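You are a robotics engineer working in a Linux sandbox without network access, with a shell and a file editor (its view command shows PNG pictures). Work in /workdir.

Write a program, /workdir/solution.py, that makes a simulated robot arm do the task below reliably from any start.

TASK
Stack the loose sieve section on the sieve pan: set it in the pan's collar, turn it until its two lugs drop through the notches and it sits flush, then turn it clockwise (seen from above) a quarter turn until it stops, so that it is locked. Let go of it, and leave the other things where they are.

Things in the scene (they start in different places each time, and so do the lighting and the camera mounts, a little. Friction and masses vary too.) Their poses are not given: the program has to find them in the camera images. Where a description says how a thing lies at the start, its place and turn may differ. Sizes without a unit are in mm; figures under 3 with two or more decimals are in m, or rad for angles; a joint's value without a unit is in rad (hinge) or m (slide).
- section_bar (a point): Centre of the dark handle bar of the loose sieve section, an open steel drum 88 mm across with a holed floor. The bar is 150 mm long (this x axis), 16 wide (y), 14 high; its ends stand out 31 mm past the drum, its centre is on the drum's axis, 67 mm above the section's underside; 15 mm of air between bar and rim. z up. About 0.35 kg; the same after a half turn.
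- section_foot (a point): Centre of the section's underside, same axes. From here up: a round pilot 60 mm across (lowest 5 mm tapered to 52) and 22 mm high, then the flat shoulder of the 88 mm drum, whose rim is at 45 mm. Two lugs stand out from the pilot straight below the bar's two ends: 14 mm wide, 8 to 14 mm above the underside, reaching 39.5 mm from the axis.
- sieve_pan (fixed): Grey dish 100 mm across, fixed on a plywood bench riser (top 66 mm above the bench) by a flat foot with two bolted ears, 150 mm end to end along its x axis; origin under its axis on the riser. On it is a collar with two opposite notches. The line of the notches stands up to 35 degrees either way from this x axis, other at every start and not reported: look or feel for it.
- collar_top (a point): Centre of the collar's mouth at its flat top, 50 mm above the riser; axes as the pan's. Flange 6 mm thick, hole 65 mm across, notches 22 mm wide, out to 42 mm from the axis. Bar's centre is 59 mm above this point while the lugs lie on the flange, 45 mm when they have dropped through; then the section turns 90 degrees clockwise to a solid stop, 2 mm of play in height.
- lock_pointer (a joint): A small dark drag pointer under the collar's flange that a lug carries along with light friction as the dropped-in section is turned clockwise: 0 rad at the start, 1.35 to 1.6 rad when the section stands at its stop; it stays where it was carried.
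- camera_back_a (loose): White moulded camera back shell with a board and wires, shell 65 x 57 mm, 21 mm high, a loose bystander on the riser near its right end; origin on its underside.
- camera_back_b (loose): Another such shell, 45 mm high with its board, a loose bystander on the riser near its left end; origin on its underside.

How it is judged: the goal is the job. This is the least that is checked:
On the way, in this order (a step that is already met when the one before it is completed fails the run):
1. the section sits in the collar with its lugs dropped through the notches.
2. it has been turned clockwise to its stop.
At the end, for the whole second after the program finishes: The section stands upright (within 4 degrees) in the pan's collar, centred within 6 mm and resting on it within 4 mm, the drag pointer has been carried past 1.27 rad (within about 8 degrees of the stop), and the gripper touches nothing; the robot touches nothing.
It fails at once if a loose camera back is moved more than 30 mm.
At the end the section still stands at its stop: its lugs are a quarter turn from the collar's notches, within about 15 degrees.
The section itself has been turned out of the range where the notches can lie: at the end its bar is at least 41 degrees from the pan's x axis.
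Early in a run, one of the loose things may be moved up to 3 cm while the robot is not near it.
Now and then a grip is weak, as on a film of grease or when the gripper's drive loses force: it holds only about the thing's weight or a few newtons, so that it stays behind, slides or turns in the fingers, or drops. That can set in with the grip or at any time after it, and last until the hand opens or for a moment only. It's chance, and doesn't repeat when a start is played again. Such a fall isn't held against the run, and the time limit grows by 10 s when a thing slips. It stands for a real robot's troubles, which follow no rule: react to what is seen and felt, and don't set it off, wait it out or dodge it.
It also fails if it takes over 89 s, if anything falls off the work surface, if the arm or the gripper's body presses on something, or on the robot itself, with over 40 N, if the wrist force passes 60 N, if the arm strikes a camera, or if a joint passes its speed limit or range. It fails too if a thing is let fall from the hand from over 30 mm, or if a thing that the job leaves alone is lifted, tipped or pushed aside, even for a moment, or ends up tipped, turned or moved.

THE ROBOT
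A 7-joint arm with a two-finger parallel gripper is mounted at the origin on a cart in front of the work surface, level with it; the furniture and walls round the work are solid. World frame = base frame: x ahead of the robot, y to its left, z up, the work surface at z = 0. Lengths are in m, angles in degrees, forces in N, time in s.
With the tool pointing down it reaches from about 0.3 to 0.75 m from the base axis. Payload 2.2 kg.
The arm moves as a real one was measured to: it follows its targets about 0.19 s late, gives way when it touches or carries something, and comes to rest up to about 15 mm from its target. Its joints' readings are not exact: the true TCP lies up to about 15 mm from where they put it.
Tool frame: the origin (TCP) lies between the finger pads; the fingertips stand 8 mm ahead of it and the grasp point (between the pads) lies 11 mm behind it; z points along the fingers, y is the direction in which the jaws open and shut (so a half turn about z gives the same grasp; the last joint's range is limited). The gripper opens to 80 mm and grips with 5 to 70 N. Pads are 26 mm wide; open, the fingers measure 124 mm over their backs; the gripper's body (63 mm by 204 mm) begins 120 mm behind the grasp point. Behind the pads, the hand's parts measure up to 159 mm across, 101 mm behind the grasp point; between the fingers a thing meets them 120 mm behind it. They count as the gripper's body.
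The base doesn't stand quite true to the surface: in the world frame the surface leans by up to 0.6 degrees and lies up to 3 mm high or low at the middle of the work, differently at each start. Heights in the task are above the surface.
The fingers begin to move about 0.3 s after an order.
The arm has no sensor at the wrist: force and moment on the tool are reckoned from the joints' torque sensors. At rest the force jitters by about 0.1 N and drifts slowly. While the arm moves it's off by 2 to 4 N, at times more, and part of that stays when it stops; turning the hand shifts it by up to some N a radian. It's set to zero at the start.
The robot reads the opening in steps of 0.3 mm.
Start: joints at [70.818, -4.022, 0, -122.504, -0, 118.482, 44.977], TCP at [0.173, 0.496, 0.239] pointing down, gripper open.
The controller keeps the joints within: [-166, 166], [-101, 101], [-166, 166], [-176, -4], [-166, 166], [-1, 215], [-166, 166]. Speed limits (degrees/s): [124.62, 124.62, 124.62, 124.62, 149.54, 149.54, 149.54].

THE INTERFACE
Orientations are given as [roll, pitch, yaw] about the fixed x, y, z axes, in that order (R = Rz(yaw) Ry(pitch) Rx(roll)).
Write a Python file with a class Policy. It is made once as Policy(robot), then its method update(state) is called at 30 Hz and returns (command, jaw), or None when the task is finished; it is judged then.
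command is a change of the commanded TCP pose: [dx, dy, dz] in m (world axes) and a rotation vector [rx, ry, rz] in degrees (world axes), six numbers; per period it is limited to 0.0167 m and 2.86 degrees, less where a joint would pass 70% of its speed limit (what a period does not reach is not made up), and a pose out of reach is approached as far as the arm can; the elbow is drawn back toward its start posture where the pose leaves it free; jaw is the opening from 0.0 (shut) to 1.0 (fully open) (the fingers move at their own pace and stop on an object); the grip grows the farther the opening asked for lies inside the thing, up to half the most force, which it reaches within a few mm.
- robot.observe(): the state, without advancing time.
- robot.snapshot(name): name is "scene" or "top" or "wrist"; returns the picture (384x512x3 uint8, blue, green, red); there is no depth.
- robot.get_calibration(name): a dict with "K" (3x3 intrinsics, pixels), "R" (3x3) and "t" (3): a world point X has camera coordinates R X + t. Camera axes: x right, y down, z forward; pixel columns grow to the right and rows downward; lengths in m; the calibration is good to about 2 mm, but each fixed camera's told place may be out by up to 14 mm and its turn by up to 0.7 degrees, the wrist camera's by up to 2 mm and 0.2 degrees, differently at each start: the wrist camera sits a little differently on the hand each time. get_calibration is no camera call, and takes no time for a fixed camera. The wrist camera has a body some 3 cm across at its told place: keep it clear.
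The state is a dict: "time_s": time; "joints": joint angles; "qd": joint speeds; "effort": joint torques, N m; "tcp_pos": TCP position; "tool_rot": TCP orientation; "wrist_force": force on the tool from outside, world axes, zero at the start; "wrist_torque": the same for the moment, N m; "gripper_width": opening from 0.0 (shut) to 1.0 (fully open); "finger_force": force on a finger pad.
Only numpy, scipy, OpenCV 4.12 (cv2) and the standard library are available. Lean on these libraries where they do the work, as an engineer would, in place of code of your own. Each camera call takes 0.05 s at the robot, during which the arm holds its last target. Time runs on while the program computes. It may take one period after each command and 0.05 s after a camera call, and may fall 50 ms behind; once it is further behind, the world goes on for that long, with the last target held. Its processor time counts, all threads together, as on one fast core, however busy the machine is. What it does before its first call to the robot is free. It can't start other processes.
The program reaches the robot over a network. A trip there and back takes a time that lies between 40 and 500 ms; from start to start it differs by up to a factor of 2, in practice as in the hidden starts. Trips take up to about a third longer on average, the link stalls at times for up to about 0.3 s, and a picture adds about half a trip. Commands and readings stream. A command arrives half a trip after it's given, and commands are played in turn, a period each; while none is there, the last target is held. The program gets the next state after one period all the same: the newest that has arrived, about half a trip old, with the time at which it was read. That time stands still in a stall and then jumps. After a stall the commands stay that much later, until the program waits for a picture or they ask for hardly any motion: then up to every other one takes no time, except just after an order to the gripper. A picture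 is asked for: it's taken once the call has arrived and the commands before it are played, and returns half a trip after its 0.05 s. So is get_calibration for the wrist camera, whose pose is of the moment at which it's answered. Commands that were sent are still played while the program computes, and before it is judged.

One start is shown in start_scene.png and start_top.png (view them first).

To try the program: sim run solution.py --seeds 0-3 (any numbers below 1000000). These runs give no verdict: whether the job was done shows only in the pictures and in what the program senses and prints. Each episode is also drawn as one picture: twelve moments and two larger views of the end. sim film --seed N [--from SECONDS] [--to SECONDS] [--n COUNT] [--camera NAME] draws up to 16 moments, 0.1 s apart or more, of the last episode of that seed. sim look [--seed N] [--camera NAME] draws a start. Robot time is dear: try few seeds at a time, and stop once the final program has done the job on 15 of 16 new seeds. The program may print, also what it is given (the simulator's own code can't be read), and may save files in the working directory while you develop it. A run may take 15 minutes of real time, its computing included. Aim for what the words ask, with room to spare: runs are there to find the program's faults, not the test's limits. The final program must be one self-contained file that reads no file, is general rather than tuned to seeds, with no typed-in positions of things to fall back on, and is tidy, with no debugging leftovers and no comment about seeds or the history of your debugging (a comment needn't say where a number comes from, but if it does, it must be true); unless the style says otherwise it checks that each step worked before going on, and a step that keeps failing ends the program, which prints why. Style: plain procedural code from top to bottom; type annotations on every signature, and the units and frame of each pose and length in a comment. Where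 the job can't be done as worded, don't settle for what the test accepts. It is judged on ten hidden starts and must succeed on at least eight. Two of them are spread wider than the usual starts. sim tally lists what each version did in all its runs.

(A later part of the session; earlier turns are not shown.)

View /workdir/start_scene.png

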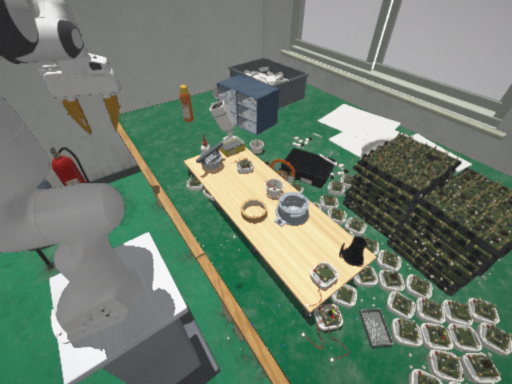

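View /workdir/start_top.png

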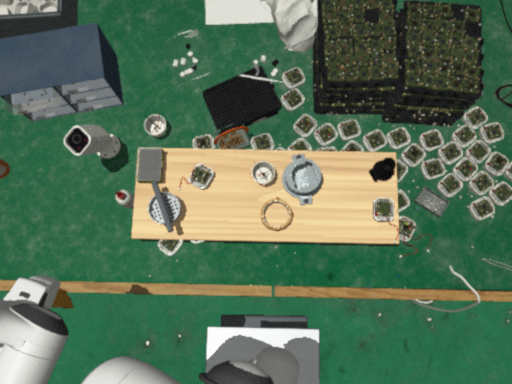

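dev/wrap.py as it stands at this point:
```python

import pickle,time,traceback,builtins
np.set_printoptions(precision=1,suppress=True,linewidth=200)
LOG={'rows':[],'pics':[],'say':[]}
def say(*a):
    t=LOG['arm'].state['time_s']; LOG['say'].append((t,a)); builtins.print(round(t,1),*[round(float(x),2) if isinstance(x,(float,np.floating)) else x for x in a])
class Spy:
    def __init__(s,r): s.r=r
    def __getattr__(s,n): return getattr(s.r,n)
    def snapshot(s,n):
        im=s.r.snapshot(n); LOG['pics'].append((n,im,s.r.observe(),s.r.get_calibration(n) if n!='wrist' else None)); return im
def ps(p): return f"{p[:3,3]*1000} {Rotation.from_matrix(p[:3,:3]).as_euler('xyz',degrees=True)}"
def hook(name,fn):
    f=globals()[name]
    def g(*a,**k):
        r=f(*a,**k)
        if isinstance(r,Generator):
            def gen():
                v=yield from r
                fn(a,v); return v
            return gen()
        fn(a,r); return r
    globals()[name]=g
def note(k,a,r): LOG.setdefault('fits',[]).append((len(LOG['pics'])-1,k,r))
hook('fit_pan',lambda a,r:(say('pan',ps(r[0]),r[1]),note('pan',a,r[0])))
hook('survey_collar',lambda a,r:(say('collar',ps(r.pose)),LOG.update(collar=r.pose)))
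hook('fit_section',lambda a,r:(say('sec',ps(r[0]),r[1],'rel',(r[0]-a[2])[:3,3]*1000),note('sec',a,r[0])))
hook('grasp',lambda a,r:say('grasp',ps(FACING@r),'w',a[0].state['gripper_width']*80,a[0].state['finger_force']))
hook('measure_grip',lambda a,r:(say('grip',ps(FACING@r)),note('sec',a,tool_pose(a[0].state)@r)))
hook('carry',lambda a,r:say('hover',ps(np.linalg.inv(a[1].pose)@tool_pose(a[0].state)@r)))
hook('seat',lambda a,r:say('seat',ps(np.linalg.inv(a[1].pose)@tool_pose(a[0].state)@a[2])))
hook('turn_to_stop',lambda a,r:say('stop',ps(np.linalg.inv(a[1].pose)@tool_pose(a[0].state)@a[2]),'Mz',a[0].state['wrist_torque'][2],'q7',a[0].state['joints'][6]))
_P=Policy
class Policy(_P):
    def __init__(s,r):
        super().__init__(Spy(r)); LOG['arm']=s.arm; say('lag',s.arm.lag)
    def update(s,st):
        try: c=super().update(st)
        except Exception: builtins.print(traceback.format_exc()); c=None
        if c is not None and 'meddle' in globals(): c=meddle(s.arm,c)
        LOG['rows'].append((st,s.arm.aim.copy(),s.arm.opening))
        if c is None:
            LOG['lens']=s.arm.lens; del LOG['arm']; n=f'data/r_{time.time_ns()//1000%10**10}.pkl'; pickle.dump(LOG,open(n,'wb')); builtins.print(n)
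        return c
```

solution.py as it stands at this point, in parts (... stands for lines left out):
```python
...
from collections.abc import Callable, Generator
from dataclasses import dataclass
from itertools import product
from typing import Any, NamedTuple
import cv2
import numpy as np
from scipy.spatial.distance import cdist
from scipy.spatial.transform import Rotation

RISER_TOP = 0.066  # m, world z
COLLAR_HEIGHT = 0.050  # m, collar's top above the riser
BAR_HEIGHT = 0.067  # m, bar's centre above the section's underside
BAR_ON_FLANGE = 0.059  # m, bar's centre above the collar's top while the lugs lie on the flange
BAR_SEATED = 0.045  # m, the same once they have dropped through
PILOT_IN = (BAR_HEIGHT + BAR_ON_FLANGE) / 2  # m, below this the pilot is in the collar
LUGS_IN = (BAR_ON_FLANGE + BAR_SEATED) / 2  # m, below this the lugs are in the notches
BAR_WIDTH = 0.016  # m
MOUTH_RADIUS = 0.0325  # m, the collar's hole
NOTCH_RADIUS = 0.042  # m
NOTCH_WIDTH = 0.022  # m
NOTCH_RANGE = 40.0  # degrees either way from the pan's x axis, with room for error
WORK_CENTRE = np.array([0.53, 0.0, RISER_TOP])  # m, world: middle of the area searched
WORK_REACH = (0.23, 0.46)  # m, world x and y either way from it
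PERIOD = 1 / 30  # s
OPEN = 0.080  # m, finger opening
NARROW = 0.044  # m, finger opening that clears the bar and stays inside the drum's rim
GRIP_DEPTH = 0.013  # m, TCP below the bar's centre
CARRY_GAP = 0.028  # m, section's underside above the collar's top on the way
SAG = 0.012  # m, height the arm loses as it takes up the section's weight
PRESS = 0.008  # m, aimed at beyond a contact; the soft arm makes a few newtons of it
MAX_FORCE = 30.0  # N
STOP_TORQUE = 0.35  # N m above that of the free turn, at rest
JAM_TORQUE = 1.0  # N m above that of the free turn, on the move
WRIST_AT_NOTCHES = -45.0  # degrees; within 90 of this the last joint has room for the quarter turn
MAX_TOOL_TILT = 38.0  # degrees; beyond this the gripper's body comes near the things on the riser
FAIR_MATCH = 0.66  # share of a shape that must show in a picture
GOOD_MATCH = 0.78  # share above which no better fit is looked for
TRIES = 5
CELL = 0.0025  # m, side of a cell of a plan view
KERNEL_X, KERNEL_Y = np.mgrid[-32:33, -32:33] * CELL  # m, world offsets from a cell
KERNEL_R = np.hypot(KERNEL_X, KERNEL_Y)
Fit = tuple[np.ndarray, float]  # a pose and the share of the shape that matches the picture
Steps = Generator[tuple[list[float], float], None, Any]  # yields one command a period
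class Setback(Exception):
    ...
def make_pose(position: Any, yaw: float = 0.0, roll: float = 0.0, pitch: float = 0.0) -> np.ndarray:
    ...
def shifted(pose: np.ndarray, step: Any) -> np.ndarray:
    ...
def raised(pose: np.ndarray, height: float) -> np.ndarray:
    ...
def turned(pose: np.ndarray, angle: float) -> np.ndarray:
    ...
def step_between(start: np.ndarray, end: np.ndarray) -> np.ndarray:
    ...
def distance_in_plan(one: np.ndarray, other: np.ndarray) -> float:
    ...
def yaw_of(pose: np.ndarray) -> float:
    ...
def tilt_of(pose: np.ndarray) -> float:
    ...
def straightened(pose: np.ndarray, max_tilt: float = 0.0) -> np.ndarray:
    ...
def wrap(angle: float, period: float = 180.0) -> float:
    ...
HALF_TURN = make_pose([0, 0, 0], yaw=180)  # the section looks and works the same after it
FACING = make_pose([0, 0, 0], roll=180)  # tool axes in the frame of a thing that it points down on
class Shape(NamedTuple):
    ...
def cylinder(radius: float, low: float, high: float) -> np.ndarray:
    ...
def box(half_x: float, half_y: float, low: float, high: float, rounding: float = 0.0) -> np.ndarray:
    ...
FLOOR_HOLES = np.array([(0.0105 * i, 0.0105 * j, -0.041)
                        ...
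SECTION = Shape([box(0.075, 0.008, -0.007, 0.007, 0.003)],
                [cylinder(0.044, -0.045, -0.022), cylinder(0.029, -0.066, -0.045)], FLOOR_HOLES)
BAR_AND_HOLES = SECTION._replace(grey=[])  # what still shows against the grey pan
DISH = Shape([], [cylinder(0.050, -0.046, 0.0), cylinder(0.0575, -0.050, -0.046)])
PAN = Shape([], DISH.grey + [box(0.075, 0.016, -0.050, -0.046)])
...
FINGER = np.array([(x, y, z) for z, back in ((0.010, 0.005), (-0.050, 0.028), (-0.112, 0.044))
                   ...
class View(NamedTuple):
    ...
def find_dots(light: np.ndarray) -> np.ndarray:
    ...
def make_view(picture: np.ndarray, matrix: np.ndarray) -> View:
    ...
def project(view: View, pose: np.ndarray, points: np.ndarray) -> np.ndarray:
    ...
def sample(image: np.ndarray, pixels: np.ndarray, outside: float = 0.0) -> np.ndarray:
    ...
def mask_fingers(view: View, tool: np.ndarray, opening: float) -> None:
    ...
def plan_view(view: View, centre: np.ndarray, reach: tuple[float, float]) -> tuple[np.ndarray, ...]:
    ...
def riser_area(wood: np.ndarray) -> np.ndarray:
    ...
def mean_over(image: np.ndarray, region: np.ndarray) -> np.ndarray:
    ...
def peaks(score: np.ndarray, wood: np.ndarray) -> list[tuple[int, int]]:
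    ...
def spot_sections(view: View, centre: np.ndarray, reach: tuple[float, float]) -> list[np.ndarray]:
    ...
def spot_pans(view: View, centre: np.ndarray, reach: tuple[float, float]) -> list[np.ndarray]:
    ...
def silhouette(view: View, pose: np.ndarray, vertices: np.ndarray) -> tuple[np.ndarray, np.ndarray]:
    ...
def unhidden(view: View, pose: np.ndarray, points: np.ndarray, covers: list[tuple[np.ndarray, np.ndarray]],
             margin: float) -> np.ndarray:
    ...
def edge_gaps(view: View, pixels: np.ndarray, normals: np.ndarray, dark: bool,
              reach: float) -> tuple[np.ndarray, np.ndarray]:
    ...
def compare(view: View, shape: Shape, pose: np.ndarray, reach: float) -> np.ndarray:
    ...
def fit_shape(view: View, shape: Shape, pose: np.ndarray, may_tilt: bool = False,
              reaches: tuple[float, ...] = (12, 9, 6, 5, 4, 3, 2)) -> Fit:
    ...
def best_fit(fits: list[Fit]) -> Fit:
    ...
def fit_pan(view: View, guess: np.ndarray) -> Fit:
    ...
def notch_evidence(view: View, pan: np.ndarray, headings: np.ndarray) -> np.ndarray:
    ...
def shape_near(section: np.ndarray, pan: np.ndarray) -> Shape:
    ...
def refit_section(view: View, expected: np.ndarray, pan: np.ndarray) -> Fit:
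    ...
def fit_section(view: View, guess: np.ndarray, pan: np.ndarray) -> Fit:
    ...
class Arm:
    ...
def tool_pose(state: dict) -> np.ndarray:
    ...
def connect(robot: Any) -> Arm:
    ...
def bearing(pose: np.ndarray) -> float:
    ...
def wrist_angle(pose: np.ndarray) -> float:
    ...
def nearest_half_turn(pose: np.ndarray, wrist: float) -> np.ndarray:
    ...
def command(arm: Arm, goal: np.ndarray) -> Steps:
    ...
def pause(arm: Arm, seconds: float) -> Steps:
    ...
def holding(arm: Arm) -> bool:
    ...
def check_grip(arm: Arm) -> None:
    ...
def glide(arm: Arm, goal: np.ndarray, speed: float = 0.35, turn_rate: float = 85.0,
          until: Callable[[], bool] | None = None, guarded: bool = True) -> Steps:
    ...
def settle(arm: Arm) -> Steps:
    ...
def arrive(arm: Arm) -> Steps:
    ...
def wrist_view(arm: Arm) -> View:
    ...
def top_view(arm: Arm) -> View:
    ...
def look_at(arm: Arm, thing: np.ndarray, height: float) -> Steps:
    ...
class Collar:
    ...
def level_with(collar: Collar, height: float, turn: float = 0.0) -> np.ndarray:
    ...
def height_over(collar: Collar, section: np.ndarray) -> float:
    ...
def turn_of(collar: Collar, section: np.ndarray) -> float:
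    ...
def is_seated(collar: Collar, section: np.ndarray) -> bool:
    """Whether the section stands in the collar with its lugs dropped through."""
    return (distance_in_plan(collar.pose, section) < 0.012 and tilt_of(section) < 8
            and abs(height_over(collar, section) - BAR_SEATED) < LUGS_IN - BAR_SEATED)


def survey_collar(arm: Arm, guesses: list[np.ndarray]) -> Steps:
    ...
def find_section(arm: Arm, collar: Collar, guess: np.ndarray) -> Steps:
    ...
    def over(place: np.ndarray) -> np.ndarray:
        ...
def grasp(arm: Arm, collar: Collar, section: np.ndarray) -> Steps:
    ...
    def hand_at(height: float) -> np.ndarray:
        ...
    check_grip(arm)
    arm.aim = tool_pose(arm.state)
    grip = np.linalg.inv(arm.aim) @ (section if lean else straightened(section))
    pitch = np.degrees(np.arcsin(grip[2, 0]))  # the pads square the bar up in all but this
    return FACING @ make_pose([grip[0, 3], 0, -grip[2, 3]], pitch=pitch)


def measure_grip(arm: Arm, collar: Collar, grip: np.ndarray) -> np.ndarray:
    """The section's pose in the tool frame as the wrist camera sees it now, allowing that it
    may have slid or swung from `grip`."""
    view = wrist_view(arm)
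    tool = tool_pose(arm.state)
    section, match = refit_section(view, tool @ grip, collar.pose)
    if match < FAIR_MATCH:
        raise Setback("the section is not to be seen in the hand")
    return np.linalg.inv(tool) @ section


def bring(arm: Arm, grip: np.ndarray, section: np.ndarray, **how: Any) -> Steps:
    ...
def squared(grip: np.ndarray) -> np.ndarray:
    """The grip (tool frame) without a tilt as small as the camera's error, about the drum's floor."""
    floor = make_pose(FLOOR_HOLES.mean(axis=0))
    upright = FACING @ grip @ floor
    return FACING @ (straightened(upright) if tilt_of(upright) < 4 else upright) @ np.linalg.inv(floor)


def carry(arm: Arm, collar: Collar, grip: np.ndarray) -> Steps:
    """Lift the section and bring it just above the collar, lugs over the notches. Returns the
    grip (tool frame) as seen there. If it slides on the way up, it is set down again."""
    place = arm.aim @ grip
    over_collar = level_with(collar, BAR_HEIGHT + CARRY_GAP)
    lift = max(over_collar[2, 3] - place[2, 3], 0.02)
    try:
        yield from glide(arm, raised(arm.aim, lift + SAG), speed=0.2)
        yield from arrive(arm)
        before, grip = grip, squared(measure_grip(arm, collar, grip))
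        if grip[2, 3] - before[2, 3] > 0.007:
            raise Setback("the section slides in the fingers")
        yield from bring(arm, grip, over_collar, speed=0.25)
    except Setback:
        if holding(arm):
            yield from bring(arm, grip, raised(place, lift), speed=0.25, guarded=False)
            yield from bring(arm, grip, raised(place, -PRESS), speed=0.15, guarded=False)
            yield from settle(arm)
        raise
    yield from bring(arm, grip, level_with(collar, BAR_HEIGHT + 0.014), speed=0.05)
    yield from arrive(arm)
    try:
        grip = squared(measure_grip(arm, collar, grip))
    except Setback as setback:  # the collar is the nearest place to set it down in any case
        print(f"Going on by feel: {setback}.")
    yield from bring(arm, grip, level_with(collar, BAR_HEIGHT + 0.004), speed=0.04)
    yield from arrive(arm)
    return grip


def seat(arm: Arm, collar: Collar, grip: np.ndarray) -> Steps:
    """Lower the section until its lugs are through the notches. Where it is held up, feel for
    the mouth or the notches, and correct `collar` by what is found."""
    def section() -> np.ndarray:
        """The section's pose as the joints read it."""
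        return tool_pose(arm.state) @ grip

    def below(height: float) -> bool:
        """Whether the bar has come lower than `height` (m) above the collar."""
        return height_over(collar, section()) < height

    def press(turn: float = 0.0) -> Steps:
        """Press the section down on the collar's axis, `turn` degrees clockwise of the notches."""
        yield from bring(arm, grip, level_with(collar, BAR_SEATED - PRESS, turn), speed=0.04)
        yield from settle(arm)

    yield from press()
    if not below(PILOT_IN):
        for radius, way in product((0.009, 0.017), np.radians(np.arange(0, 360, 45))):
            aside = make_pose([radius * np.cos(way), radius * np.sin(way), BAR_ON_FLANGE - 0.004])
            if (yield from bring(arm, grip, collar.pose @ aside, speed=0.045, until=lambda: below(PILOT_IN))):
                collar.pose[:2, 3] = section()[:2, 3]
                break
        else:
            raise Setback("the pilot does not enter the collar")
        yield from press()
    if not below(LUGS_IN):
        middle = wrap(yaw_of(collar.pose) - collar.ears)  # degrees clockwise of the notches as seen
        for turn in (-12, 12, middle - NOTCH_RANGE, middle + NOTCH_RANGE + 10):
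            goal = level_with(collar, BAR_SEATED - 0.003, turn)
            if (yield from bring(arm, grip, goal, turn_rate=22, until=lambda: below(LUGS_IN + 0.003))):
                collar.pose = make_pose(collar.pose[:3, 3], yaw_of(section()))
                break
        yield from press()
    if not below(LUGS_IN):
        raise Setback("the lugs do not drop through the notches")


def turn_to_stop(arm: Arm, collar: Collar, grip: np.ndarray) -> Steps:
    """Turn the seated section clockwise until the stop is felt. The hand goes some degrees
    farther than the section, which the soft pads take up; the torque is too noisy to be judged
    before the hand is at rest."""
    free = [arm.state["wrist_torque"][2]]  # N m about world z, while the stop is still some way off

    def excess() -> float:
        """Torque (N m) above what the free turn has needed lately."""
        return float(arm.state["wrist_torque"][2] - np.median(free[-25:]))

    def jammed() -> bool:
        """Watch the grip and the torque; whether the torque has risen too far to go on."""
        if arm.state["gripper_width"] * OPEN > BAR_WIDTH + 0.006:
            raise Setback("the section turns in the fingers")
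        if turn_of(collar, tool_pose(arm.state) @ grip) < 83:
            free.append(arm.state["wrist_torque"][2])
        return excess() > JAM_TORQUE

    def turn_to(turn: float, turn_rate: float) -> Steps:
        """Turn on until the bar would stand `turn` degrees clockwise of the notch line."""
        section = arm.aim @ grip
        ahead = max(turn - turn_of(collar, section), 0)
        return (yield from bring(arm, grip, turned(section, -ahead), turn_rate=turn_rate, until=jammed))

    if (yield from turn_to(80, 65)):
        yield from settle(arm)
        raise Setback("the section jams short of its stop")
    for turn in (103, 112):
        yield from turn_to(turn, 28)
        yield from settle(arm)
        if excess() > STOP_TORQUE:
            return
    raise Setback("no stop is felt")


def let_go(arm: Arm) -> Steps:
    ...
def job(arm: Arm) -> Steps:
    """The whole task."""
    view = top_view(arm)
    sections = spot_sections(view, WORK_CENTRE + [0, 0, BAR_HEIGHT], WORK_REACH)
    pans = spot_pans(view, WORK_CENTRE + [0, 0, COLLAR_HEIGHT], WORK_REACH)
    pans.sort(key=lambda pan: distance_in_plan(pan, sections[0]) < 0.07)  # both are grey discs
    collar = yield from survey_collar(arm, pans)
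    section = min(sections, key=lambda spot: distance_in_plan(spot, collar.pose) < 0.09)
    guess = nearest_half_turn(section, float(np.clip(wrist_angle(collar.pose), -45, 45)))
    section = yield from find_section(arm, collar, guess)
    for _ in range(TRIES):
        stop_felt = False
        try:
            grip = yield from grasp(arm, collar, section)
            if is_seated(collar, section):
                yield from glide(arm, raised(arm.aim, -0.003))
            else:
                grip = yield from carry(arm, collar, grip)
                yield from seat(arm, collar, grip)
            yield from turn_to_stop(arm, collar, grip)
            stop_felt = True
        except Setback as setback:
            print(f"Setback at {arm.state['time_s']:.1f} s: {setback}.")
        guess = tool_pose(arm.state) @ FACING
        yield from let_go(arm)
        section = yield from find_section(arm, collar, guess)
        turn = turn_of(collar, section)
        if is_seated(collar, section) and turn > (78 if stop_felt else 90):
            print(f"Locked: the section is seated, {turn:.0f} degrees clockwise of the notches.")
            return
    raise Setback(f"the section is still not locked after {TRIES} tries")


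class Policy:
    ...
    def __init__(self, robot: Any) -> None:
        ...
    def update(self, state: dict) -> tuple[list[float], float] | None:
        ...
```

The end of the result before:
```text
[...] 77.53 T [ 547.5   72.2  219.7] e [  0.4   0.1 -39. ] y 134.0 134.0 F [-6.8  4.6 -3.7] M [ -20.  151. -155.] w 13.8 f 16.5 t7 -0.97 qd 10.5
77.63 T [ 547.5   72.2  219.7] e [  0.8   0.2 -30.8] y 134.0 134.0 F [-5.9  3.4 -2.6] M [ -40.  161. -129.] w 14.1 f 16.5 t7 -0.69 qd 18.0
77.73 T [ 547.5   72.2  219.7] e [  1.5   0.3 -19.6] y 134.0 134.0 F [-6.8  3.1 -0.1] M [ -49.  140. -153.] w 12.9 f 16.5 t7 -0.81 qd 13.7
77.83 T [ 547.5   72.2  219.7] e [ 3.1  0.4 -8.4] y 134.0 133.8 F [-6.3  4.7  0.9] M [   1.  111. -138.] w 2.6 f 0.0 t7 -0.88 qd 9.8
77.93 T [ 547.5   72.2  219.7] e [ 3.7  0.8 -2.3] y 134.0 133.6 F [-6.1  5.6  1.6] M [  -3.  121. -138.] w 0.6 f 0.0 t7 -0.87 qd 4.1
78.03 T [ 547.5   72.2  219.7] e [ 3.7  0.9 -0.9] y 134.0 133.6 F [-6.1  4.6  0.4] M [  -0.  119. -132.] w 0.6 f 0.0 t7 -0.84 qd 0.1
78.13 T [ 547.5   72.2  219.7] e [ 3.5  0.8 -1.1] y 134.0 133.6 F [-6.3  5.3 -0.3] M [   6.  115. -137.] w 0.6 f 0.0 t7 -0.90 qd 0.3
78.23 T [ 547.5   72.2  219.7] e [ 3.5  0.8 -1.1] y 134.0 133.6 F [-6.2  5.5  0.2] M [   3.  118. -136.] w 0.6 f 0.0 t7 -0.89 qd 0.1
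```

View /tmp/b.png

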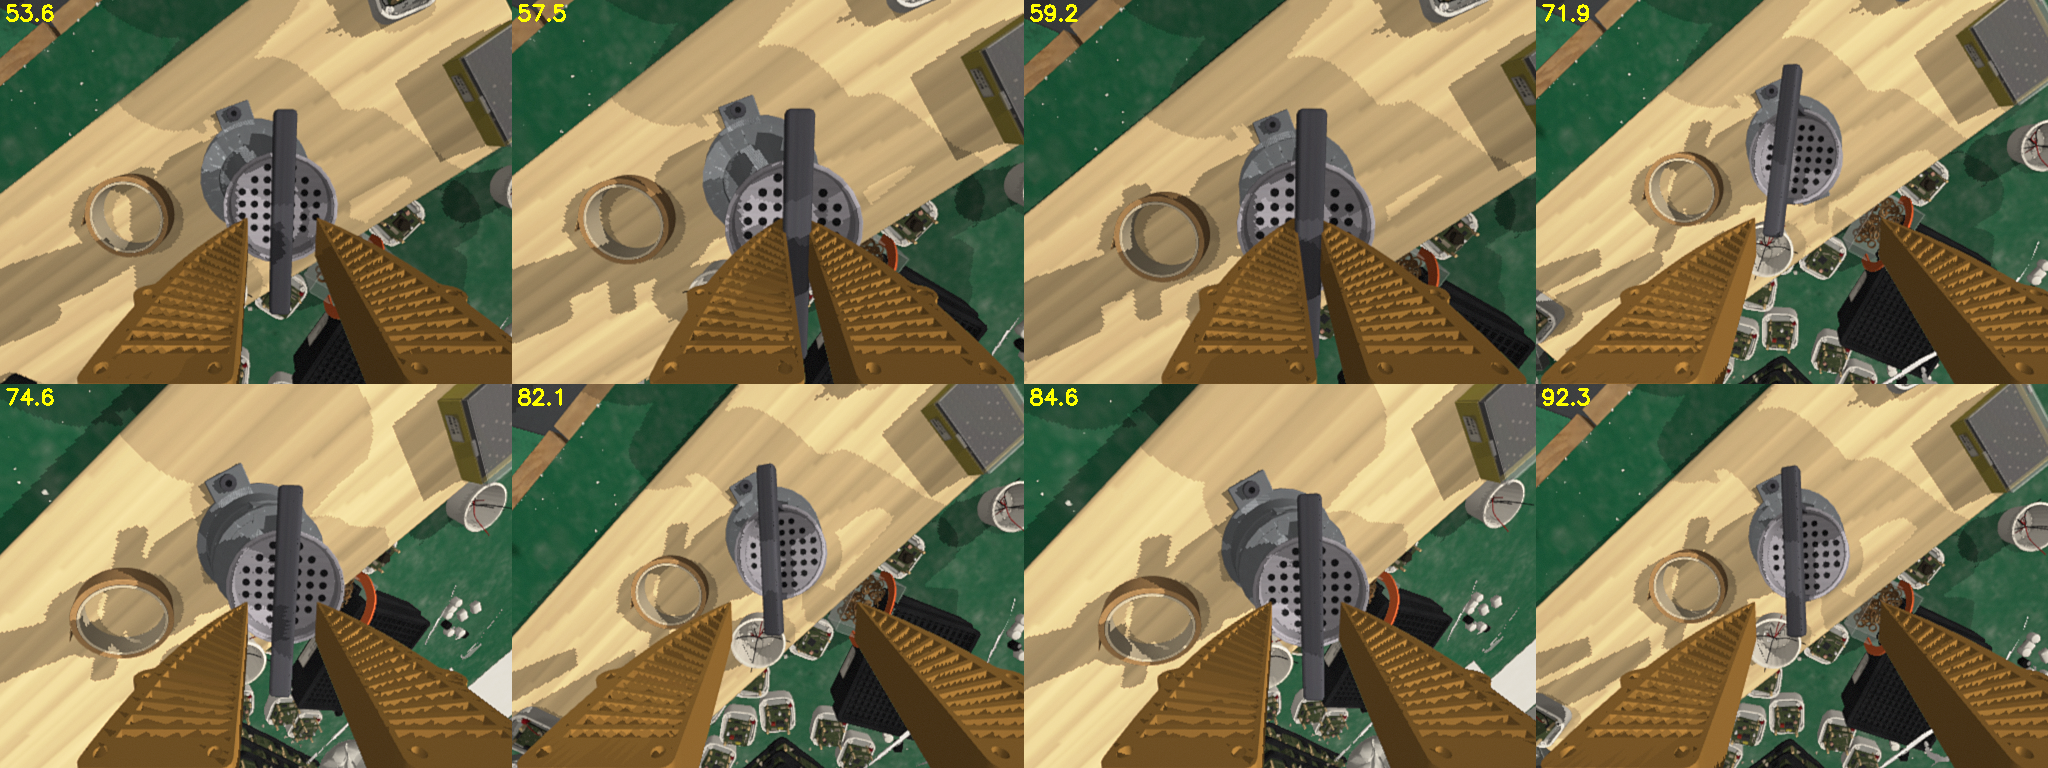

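```bash
cd /workdir; python3 - <<'E'
s=open('solution.py').read()
def rep(a,b):
    global s
    assert s.count(a)==1,a
    s=s.replace(a,b)
rep("PILOT_IN = (BAR_HEIGHT + BAR_ON_FLANGE) / 2  # m, below this the pilot is in the collar","PILOT_IN = 0.0645  # m, with the bar lower than this above the collar's top the pilot is in the collar")
rep("LUGS_IN = (BAR_ON_FLANGE + BAR_SEATED) / 2  # m, below this the lugs are in the notches","LUGS_IN = 0.053  # m, and lower than this the lugs are in the notches")
rep("TRIES = 5","TRIES = 6")
rep("distance_in_plan(collar.pose, section) < 0.012","distance_in_plan(collar.pose, section) < 0.015")
a=s.index("def carry("); b=s.index("def turn_to_stop")
s=s[:a]+'''def carry(arm: Arm, collar: Collar, grip: np.ndarray) -> Steps:
    """Lift the section and bring it above the collar, lugs over the notches. Returns the grip
    (tool frame) as seen after the lift. If it slides on the way up, it is set down again."""
    place = arm.aim @ grip
    over_collar = level_with(collar, BAR_HEIGHT + CARRY_GAP)
    lift = max(over_collar[2, 3] - place[2, 3], 0.02)
    try:
        yield from glide(arm, raised(arm.aim, lift + SAG), speed=0.2)
        yield from arrive(arm)
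        before, (grip, seen) = grip, measure_grip(arm, collar, grip)
        if not seen or grip[2, 3] - before[2, 3] > 0.007:
            raise Setback("the section has shifted in the fingers")
        yield from bring(arm, grip, over_collar, speed=0.25)
    except Setback:
        if holding(arm):
            yield from bring(arm, grip, raised(place, lift), speed=0.25, guarded=False)
            yield from bring(arm, grip, raised(place, -PRESS), speed=0.15, guarded=False)
            yield from settle(arm)
        raise
    return grip


def held_height(arm: Arm, collar: Collar, grip: np.ndarray) -> float:
    """Height (m) above the collar's top of the bar held with `grip` (tool frame)."""
    return height_over(collar, tool_pose(arm.state) @ grip)


def press_home(arm: Arm, collar: Collar, grip: np.ndarray) -> Steps:
    """Press the section down in line with the notches. Returns the grip (tool frame), looked at
    anew if the hand has stopped high, since the section may only have slid in the fingers."""
    yield from bring(arm, grip, level_with(collar, BAR_SEATED - PRESS), speed=0.04)
    yield from settle(arm)
    return grip if held_height(arm, collar, grip) < LUGS_IN else measure_grip(arm, collar, grip)[0]


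def enter_collar(arm: Arm, collar: Collar, grip: np.ndarray) -> Steps:
    """Lower the pilot into the collar, in stages that each make up for the error of the last.
    If it lands on the rim, lift it and try again, then beside the place where the collar was
    seen, correcting `collar`. Returns the grip (tool frame)."""
    seen = collar.pose
    for x, y in ((0, 0), (0, 0), (0.008, 0), (-0.008, 0), (0, 0.008), (0, -0.008)):  # m, collar's frame
        collar.pose = seen @ make_pose([x, y, 0])
        yield from bring(arm, grip, level_with(collar, BAR_HEIGHT + 0.014), speed=0.06)
        yield from arrive(arm)
        grip, _ = measure_grip(arm, collar, grip)
        yield from bring(arm, grip, level_with(collar, BAR_HEIGHT + 0.004), speed=0.04)
        yield from arrive(arm)
        grip = yield from press_home(arm, collar, grip)
        if held_height(arm, collar, grip) < PILOT_IN:
            return grip
        yield from bring(arm, grip, level_with(collar, BAR_HEIGHT + 0.014), speed=0.1)
    yield from press_home(arm, collar, grip)
    collar.pose = seen
    raise Setback("the pilot does not enter the collar")


def drop_lugs(arm: Arm, collar: Collar, grip: np.ndarray) -> Steps:
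    """If the lugs lie on the flange, turn the section to and fro until they drop, and correct
    `collar` by where they do. Returns the grip (tool frame)."""
    if held_height(arm, collar, grip) < LUGS_IN:
        return grip
    ears = wrap(yaw_of(collar.pose) - collar.ears)  # degrees clockwise of the notches as seen
    for turn in (-12, 12, ears - NOTCH_RANGE, ears + NOTCH_RANGE + 10):
        if (yield from bring(arm, grip, level_with(collar, BAR_SEATED - 0.003, turn), turn_rate=22,
                             until=lambda: held_height(arm, collar, grip) < LUGS_IN + 0.002)):
            collar.pose = make_pose(collar.pose[:3, 3], yaw_of(tool_pose(arm.state) @ grip))
            break
    grip = yield from press_home(arm, collar, grip)
    if held_height(arm, collar, grip) > LUGS_IN:
        raise Setback("the lugs do not drop through the notches")
    return grip


'''+s[b:]
a=s.index("def measure_grip("); b=s.index("def carry(")
s=s[:a]+'''def measure_grip(arm: Arm, collar: Collar, grip: np.ndarray) -> tuple[np.ndarray, bool]:
    """The section's pose in the tool frame as the wrist camera sees it now, and whether it was
    seen at all; if not, the pose is `grip` as before. A tilt as small as the camera's error is
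    taken out, about the drum's floor."""
    view = wrist_view(arm)
    tool = tool_pose(arm.state)
    section, match = refit_section(view, tool @ grip, collar.pose)
    if match < FAIR_MATCH:
        return grip, False
    to_floor = make_pose(FLOOR_HOLES.mean(axis=0))
    floor = FACING @ np.linalg.inv(tool) @ section @ to_floor  # in tool axes turned z up
    if tilt_of(floor) < 4:
        floor = straightened(floor)
    return FACING @ floor @ np.linalg.inv(to_floor), True


def bring(arm: Arm, grip: np.ndarray, section: np.ndarray, **how: Any) -> Steps:
    """Glide so that the section, held with `grip` (tool frame), comes to the pose `section`."""
    return (yield from glide(arm, section @ np.linalg.inv(grip), **how))


'''+s[b:]
rep("                yield from seat(arm, collar, grip)\n","                grip = yield from enter_collar(arm, collar, grip)\n                grip = yield from drop_lugs(arm, collar, grip)\n")
open('solution.py','w').write(s)
w=open('dev/wrap.py').read()
w=w.replace("say('grip',ps(FACING@r)),note('sec',a,tool_pose(a[0].state)@r)","say('grip',ps(FACING@r[0]),r[1],a[0].state['finger_force']),note('sec',a,tool_pose(a[0].state)@r[0])")
w=w.replace("hook('carry',lambda a,r:say('hover'","hook('press_home',lambda a,r:say('press'")
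w='\n'.join(l for l in w.split('\n') if not l.startswith("hook('seat'"))
open('dev/wrap.py','w').write(w)
E
(cat solution.py dev/wrap.py dev/feel.py; echo "DX,DY=0.010,-10") > dev/feel_b.py; cat solution.py dev/wrap.py dev/drop.py > dev/dropped.py
sim run dev/feel_b.py --seeds 23-24 | grep -v -e drawn -e ' pan \[' -e ' grip '; sim run dev/dropped.py --seeds 26-31 | grep -v -e drawn -e ' pan \[' -e lag
```

```text
seed 23: ran (44.31 s, 0.79 s of it while the program computed)
  peaks (forces smoothed over 0.04 s; joint_speed as a share of its limit): {'wrist_N': 16.0, 'joint_speed': 0.58}
  printed:
    0.1 lag 0.52
    7.1 collar [548.8  75.6 121.5] [  0.   0. 132.]
    7.1 INJECT 0.01 -10 -29.72
    10.2 sec [ 512.6 -250.1  148. ] [  0.8   0.5 138.6] 0.92 rel [ -45.3 -329.9   26.5]
    14.5 grasp [-0.4  0.  11.1] [-0. -0.  0.] w 13.5 35.0
    22.8 press [-3.  -7.6 69.8] [-1.   0.8  0.2]
    27.8 press [-1.2  0.9 70.1] [0.2 0.5 0.1]
    33.1 press [-2.6  7.6 60.8] [ 0.3  0.1 -0.2]
    35.1 press [-0.5  9.2 48.3] [ 0.8 -0.3 -0.1]
    38.7 stop [ 3.9 11.1 48.3] [  -0.2    1.2 -100.9] Mz 1.66 q7 23.84
    42.8 sec [544.4  77.  169.7] [-2.3 -0.6 38.9] 0.89 rel [-9.2 -9.6 48.2]
    Locked: the section is seated, 93 degrees clockwise of the notches.
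    data/r_1988855430.pkl
seed 24: ran (30.58 s, 0.63 s of it while the program computed)
  peaks (forces smoothed over 0.04 s; joint_speed as a share of its limit): {'wrist_N': 9.8, 'joint_speed': 0.57}
  printed:
    0.1 lag 0.45
    5.7 collar [ 564.6 -178.4  119.2] [ 0.  0. 31.]
    5.7 INJECT 0.01 -10 30.76
    8.9 sec [565.7  77.2 143.1] [-1.6 -2.7 14.9] 0.91 rel [ 10.5 258.8  23.9]
    13.1 grasp [-3.3  0.  10.6] [-0.   0.1 -0. ] w 13.5 35.0
    20.5 press [ 5.8 -0.2 60.3] [ 0.  -0.8  0.2]
    22.1 press [ 6.1 -1.3 48.1] [ 0.3 -0.9  1.7]
    25.7 stop [ 8.7 -3.1 46.9] [  0.2  -0.9 -99.5] Mz 0.39 q7 97.47
    29.1 sec [ 563.2 -183.1  165.5] [ -1.    1.8 115.6] 0.94 rel [ 8.1 -1.4 46.4]
    Locked: the section is seated, 93 degrees clockwise of the notches.
    data/r_1975359414.pkl
2 run
seed 26: ran (42.33 s, 2.02 s of it while the program computed)
  peaks (forces smoothed over 0.04 s; joint_speed as a share of its limit): {'wrist_N': 4.74, 'joint_speed': 0.61}
  printed:
    5.2 collar [531.  144.7 118.2] [ 0.  0. 39.]
    8.7 sec [ 550.6 -204.   144.4] [  0.    1.  117.2] 0.92 rel [  19.6 -348.7   26.2]
    13.3 grasp [-3.1  0.  11.3] [-0.  -0.3  0. ] w 13.5 35.0
    15.0 grip [-2.6  0.2 11.9] [-0.  -0.  -0.1] True 35.0
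    16.1 INJECT drop 0.24
    Setback at 17.0 s: the section is not between the fingers.
    20.6 sec [563.3  18.2 129.4] [47.5  8.6 35.9] 0.72 rel [  32.3 -126.5   11.2]
    26.4 grasp [-0.3  0.  12. ] [-0.   2.6 -0. ] w 14.93 8.45
    28.0 grip [-0.6  0.5 12.5] [ 4.7  1.  -0.4] True 35.0
    30.2 grip [-0.8  0.3 10.4] [ 6.3  1.6 -0.2] True 35.0
    33.0 press [-0.7  1.8 46.6] [-0.3 -0.4 -0. ]
    36.6 stop [ 0.1  3.9 45.6] [  -1.1   -1.  -100.7] Mz 0.5 q7 126.06
    40.5 sec [532.1 146.1 163. ] [ -1.    1.4 126.7] 0.96 rel [ 1.1  1.4 44.7]
    Locked: the section is seated, 92 degrees clockwise of the notches.
    data/r_2097435504.pkl
seed 27: ran (39.76 s, 1.22 s of it while the program computed)
  peaks (forces smoothed over 0.04 s; joint_speed as a share of its limit): {'wrist_N': 13.46, 'joint_speed': 0.44}
  printed:
    5.7 collar [ 502.2 -186.6  120. ] [ 0.  0. 16.]
    9.4 sec [609.3 165.5 146.1] [ -1.1  -0.1 130.3] 0.89 rel [107.1 352.1  26.1]
    13.4 grasp [ 0.7  0.  10.8] [-0.  -0.3  0. ] w 13.5 35.0
    14.9 grip [ 2.5 -2.3 10. ] [-0.   0.   0.2] True 35.0
    16.0 INJECT drop 0.28
    Setback at 16.9 s: the section is not between the fingers.
    20.3 sec [541.1 -97.9 143.8] [-2.2  2.8 56.7] 0.93 rel [38.9 88.7 23.8]
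    24.8 grasp [-1.   0.  11.5] [-0.   0.1 -0. ] w 13.79 34.97
    26.4 grip [ 1.9 -2.7 10.9] [-0.  -0.  -0.2] True 34.96
    28.3 grip [ 1.8 -2.6 10.2] [-0.  -0.  -0.3] True 34.96
    31.2 press [ 0.5 -0.  47.6] [-0.2 -0.3 -0.1]
    34.8 stop [-5.   5.3 48.1] [  -0.4   -0.5 -101.3] Mz 0.77 q7 110.8
    38.2 sec [ 501.4 -186.   167.1] [ -0.6   2.  108.2] 0.9 rel [-0.9  0.6 47.1]
    Locked: the section is seated, 88 degrees clockwise of the notches.
    data/r_2083517692.pkl
seed 28: ran (47.58 s, 2.13 s of it while the program computed)
  peaks (forces smoothed over 0.04 s; joint_speed as a share of its limit): {'wrist_N': 6.38, 'joint_speed': 0.72}
  printed:
    7.7 collar [570.  146.1 121.3] [   0.    0. -179.]
    12.3 sec [ 596.4 -173.3  144.2] [-2.2 -1.8 28.9] 0.96 rel [  26.4 -319.4   22.9]
    16.7 grasp [-2.2  0.  10.6] [-0.   0.6 -0. ] w 13.79 34.99
    18.4 grip [-1.3 -0.6 12. ] [-0.  -0.   0.2] True 34.99
    19.8 INJECT drop 0.22
    Setback at 20.8 s: the section is not between the fingers.
    24.5 sec [523.9  30.9 130.6] [-44.9  29.3 127.2] 0.83 rel [ -46.1 -115.2    9.4]
    30.6 grasp [-0.   0.   7.2] [-0.  9. -0.] w 12.64 34.98
    32.4 grip [3.5 1.  9.3] [-8.7  7.6 -0.6] True 34.99
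    35.3 grip [2.6 0.6 6.1] [-10.2   9.6  -0.5] True 34.99
    38.2 press [ 1.1  1.2 47.6] [ 0.2 -1.2  0.7]
    41.9 stop [ 5.1  0.3 46.7] [  2.9   0.7 -99.7] Mz 0.39 q7 -34.16
    45.8 sec [569.1 144.3 167.1] [-2.   0.8 90.8] 0.9 rel [-0.9 -1.8 45.9]
    Locked: the section is seated, 90 degrees clockwise of the notches.
    data/r_2096639932.pkl
seed 29: ran (34.81 s, 1.07 s of it while the program computed)
  peaks (forces smoothed over 0.04 s; joint_speed as a share of its limit): {'wrist_N': 6.69, 'joint_speed': 0.43}
  printed:
    5.2 collar [496.2 152.6 120.8] [ 0.  0. 23.]
    8.7 sec [515.3 -78.6 145.3] [ -0.8   3.9 105.9] 0.91 rel [  19.1 -231.2   24.5]
    13.0 grasp [-0.3  0.  10.2] [-0.  -0.1  0. ] w 13.5 35.0
    14.7 grip [ 0.  -0.2 11.3] [ 0.  -0.   0.4] True 35.0
    16.1 INJECT drop 0.08
    Setback at 17.4 s: the section is not between the fingers.
    21.4 sec [494.3 150.7 166.1] [-1.9 -1.  24.1] 0.9 rel [-2.  -1.9 45.4]
    25.7 grasp [-0.9  0.  10.6] [-0.   0.1 -0. ] w 13.79 35.0
    29.6 stop [-2.8  4.9 45.2] [  0.    0.2 -99.6] Mz -0.16 q7 138.97
    33.3 sec [494.7 154.3 165.5] [ -1.3   1.7 109.4] 0.98 rel [-1.5  1.7 44.8]
    Locked: the section is seated, 94 degrees clockwise of the notches.
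    data/r_2104610445.pkl
seed 30: ran (59.13 s, 0.81 s of it while the program computed)
  peaks (forces smoothed over 0.04 s; joint_speed as a share of its limit): {'wrist_N': 5.35, 'joint_speed': 0.52}
  printed:
    5.4 collar [574.  102.6 119.6] [ 0.  0. 31.]
    8.4 sec [ 550.4 -191.7  144.5] [  1.5   1.1 172.5] 0.88 rel [ -23.6 -294.3   24.9]
    13.2 grasp [-3.7  0.  11.7] [-0.  -0.2  0. ] w 13.21 28.69
    Setback at 14.5 s: the section is not between the fingers.
    18.4 sec [ 552.  -192.4  143. ] [  1.7   3.5 172.3] 0.92 rel [ -22.  -295.    23.4]
    23.1 grasp [ 0.   0.  11.5] [-0.   0.1 -0. ] w 12.64 35.0
    24.8 grip [ 1.  -1.2 10.6] [-0.  -0.   0.2] True 35.0
    25.9 INJECT drop 0.2
    Setback at 26.8 s: the section is not between the fingers.
    30.7 sec [558.4  66.6 185.2] [-2.2 -1.4  9.1] 0.96 rel [-15.6 -36.1  65.6]
    35.0 grasp [ 0.4  0.  11.1] [-0.   0.1 -0. ] w 14.36 12.62
    Setback at 36.0 s: the section is not between the fingers.
    39.8 sec [558.4  65.4 186. ] [-1.5 -1.9  9. ] 0.94 rel [-15.5 -37.3  66.4]
    43.9 grasp [-1.   0.  10.1] [-0.   0.1 -0. ] w 12.64 35.0
    45.3 grip [-0.7 -0.2  8.5] [ 0. -0.  0.] True 35.0
    47.1 grip [-1.   0.   7.7] [ 0.  -0.  -0.1] True 35.0
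    50.2 press [ 1.3  0.4 44.4] [0.3 0.5 0.3]
    53.9 stop [-0.2  1.4 44.4] [ -1.4  -0.7 -99.4] Mz 0.09 q7 123.9
    57.6 sec [574.  102.1 164.6] [ -1.4   1.9 118.1] 1.0 rel [ 0.  -0.5 45. ]
    Locked: the section is seated, 93 degrees clockwise of the notches.
    data/r_2178912179.pkl
seed 31: ran (41.48 s, 2.2 s of it while the program computed)
  peaks (forces smoothed over 0.04 s; joint_speed as a share of its limit): {'wrist_N': 8.77, 'joint_speed': 0.44}
  printed:
    6.5 collar [ 549.4 -192.7  122. ] [ 0.  0. 12.]
    9.3 sec [588.6  50.9 143.9] [-1.9 -2.8 20.5] 0.95 rel [ 39.2 243.6  21.9]
    13.5 grasp [-1.   0.  10.4] [-0.   0.1 -0. ] w 13.5 35.0
    15.1 grip [ 0.2 -2.6 10.9] [-0.  -0.  -0.3] True 34.99
    16.0 INJECT drop 0.17
    Setback at 17.5 s: the section is not between the fingers.
    21.1 sec [ 549.7 -203.1  183.3] [ 22.  -13.8   1.1] 0.78 rel [  0.2 -10.4  61.2]
    26.5 grasp [-0.2  0.  11.7] [-0.   0.5 -0. ] w 13.5 35.0
    27.9 grip [-0.3 -2.5 11.3] [-0.   0.   0.1] True 35.0
    29.8 grip [-0.1 -1.7 11.3] [-0.   0.  -0.4] True 35.0
    32.8 press [-0.3  0.2 46.2] [-0.2  0.  -0.3]
    36.4 stop [-3.5  3.6 46.3] [ -1.6  -0.7 -99.7] Mz 0.96 q7 113.95
    40.0 sec [ 544.1 -193.2  167.6] [-1.3  1.6 98.5] 0.99 rel [-5.3 -0.5 45.5]
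    Locked: the section is seated, 94 degrees clockwise of the notches.
    data/r_2157629440.pkl
6 run
```

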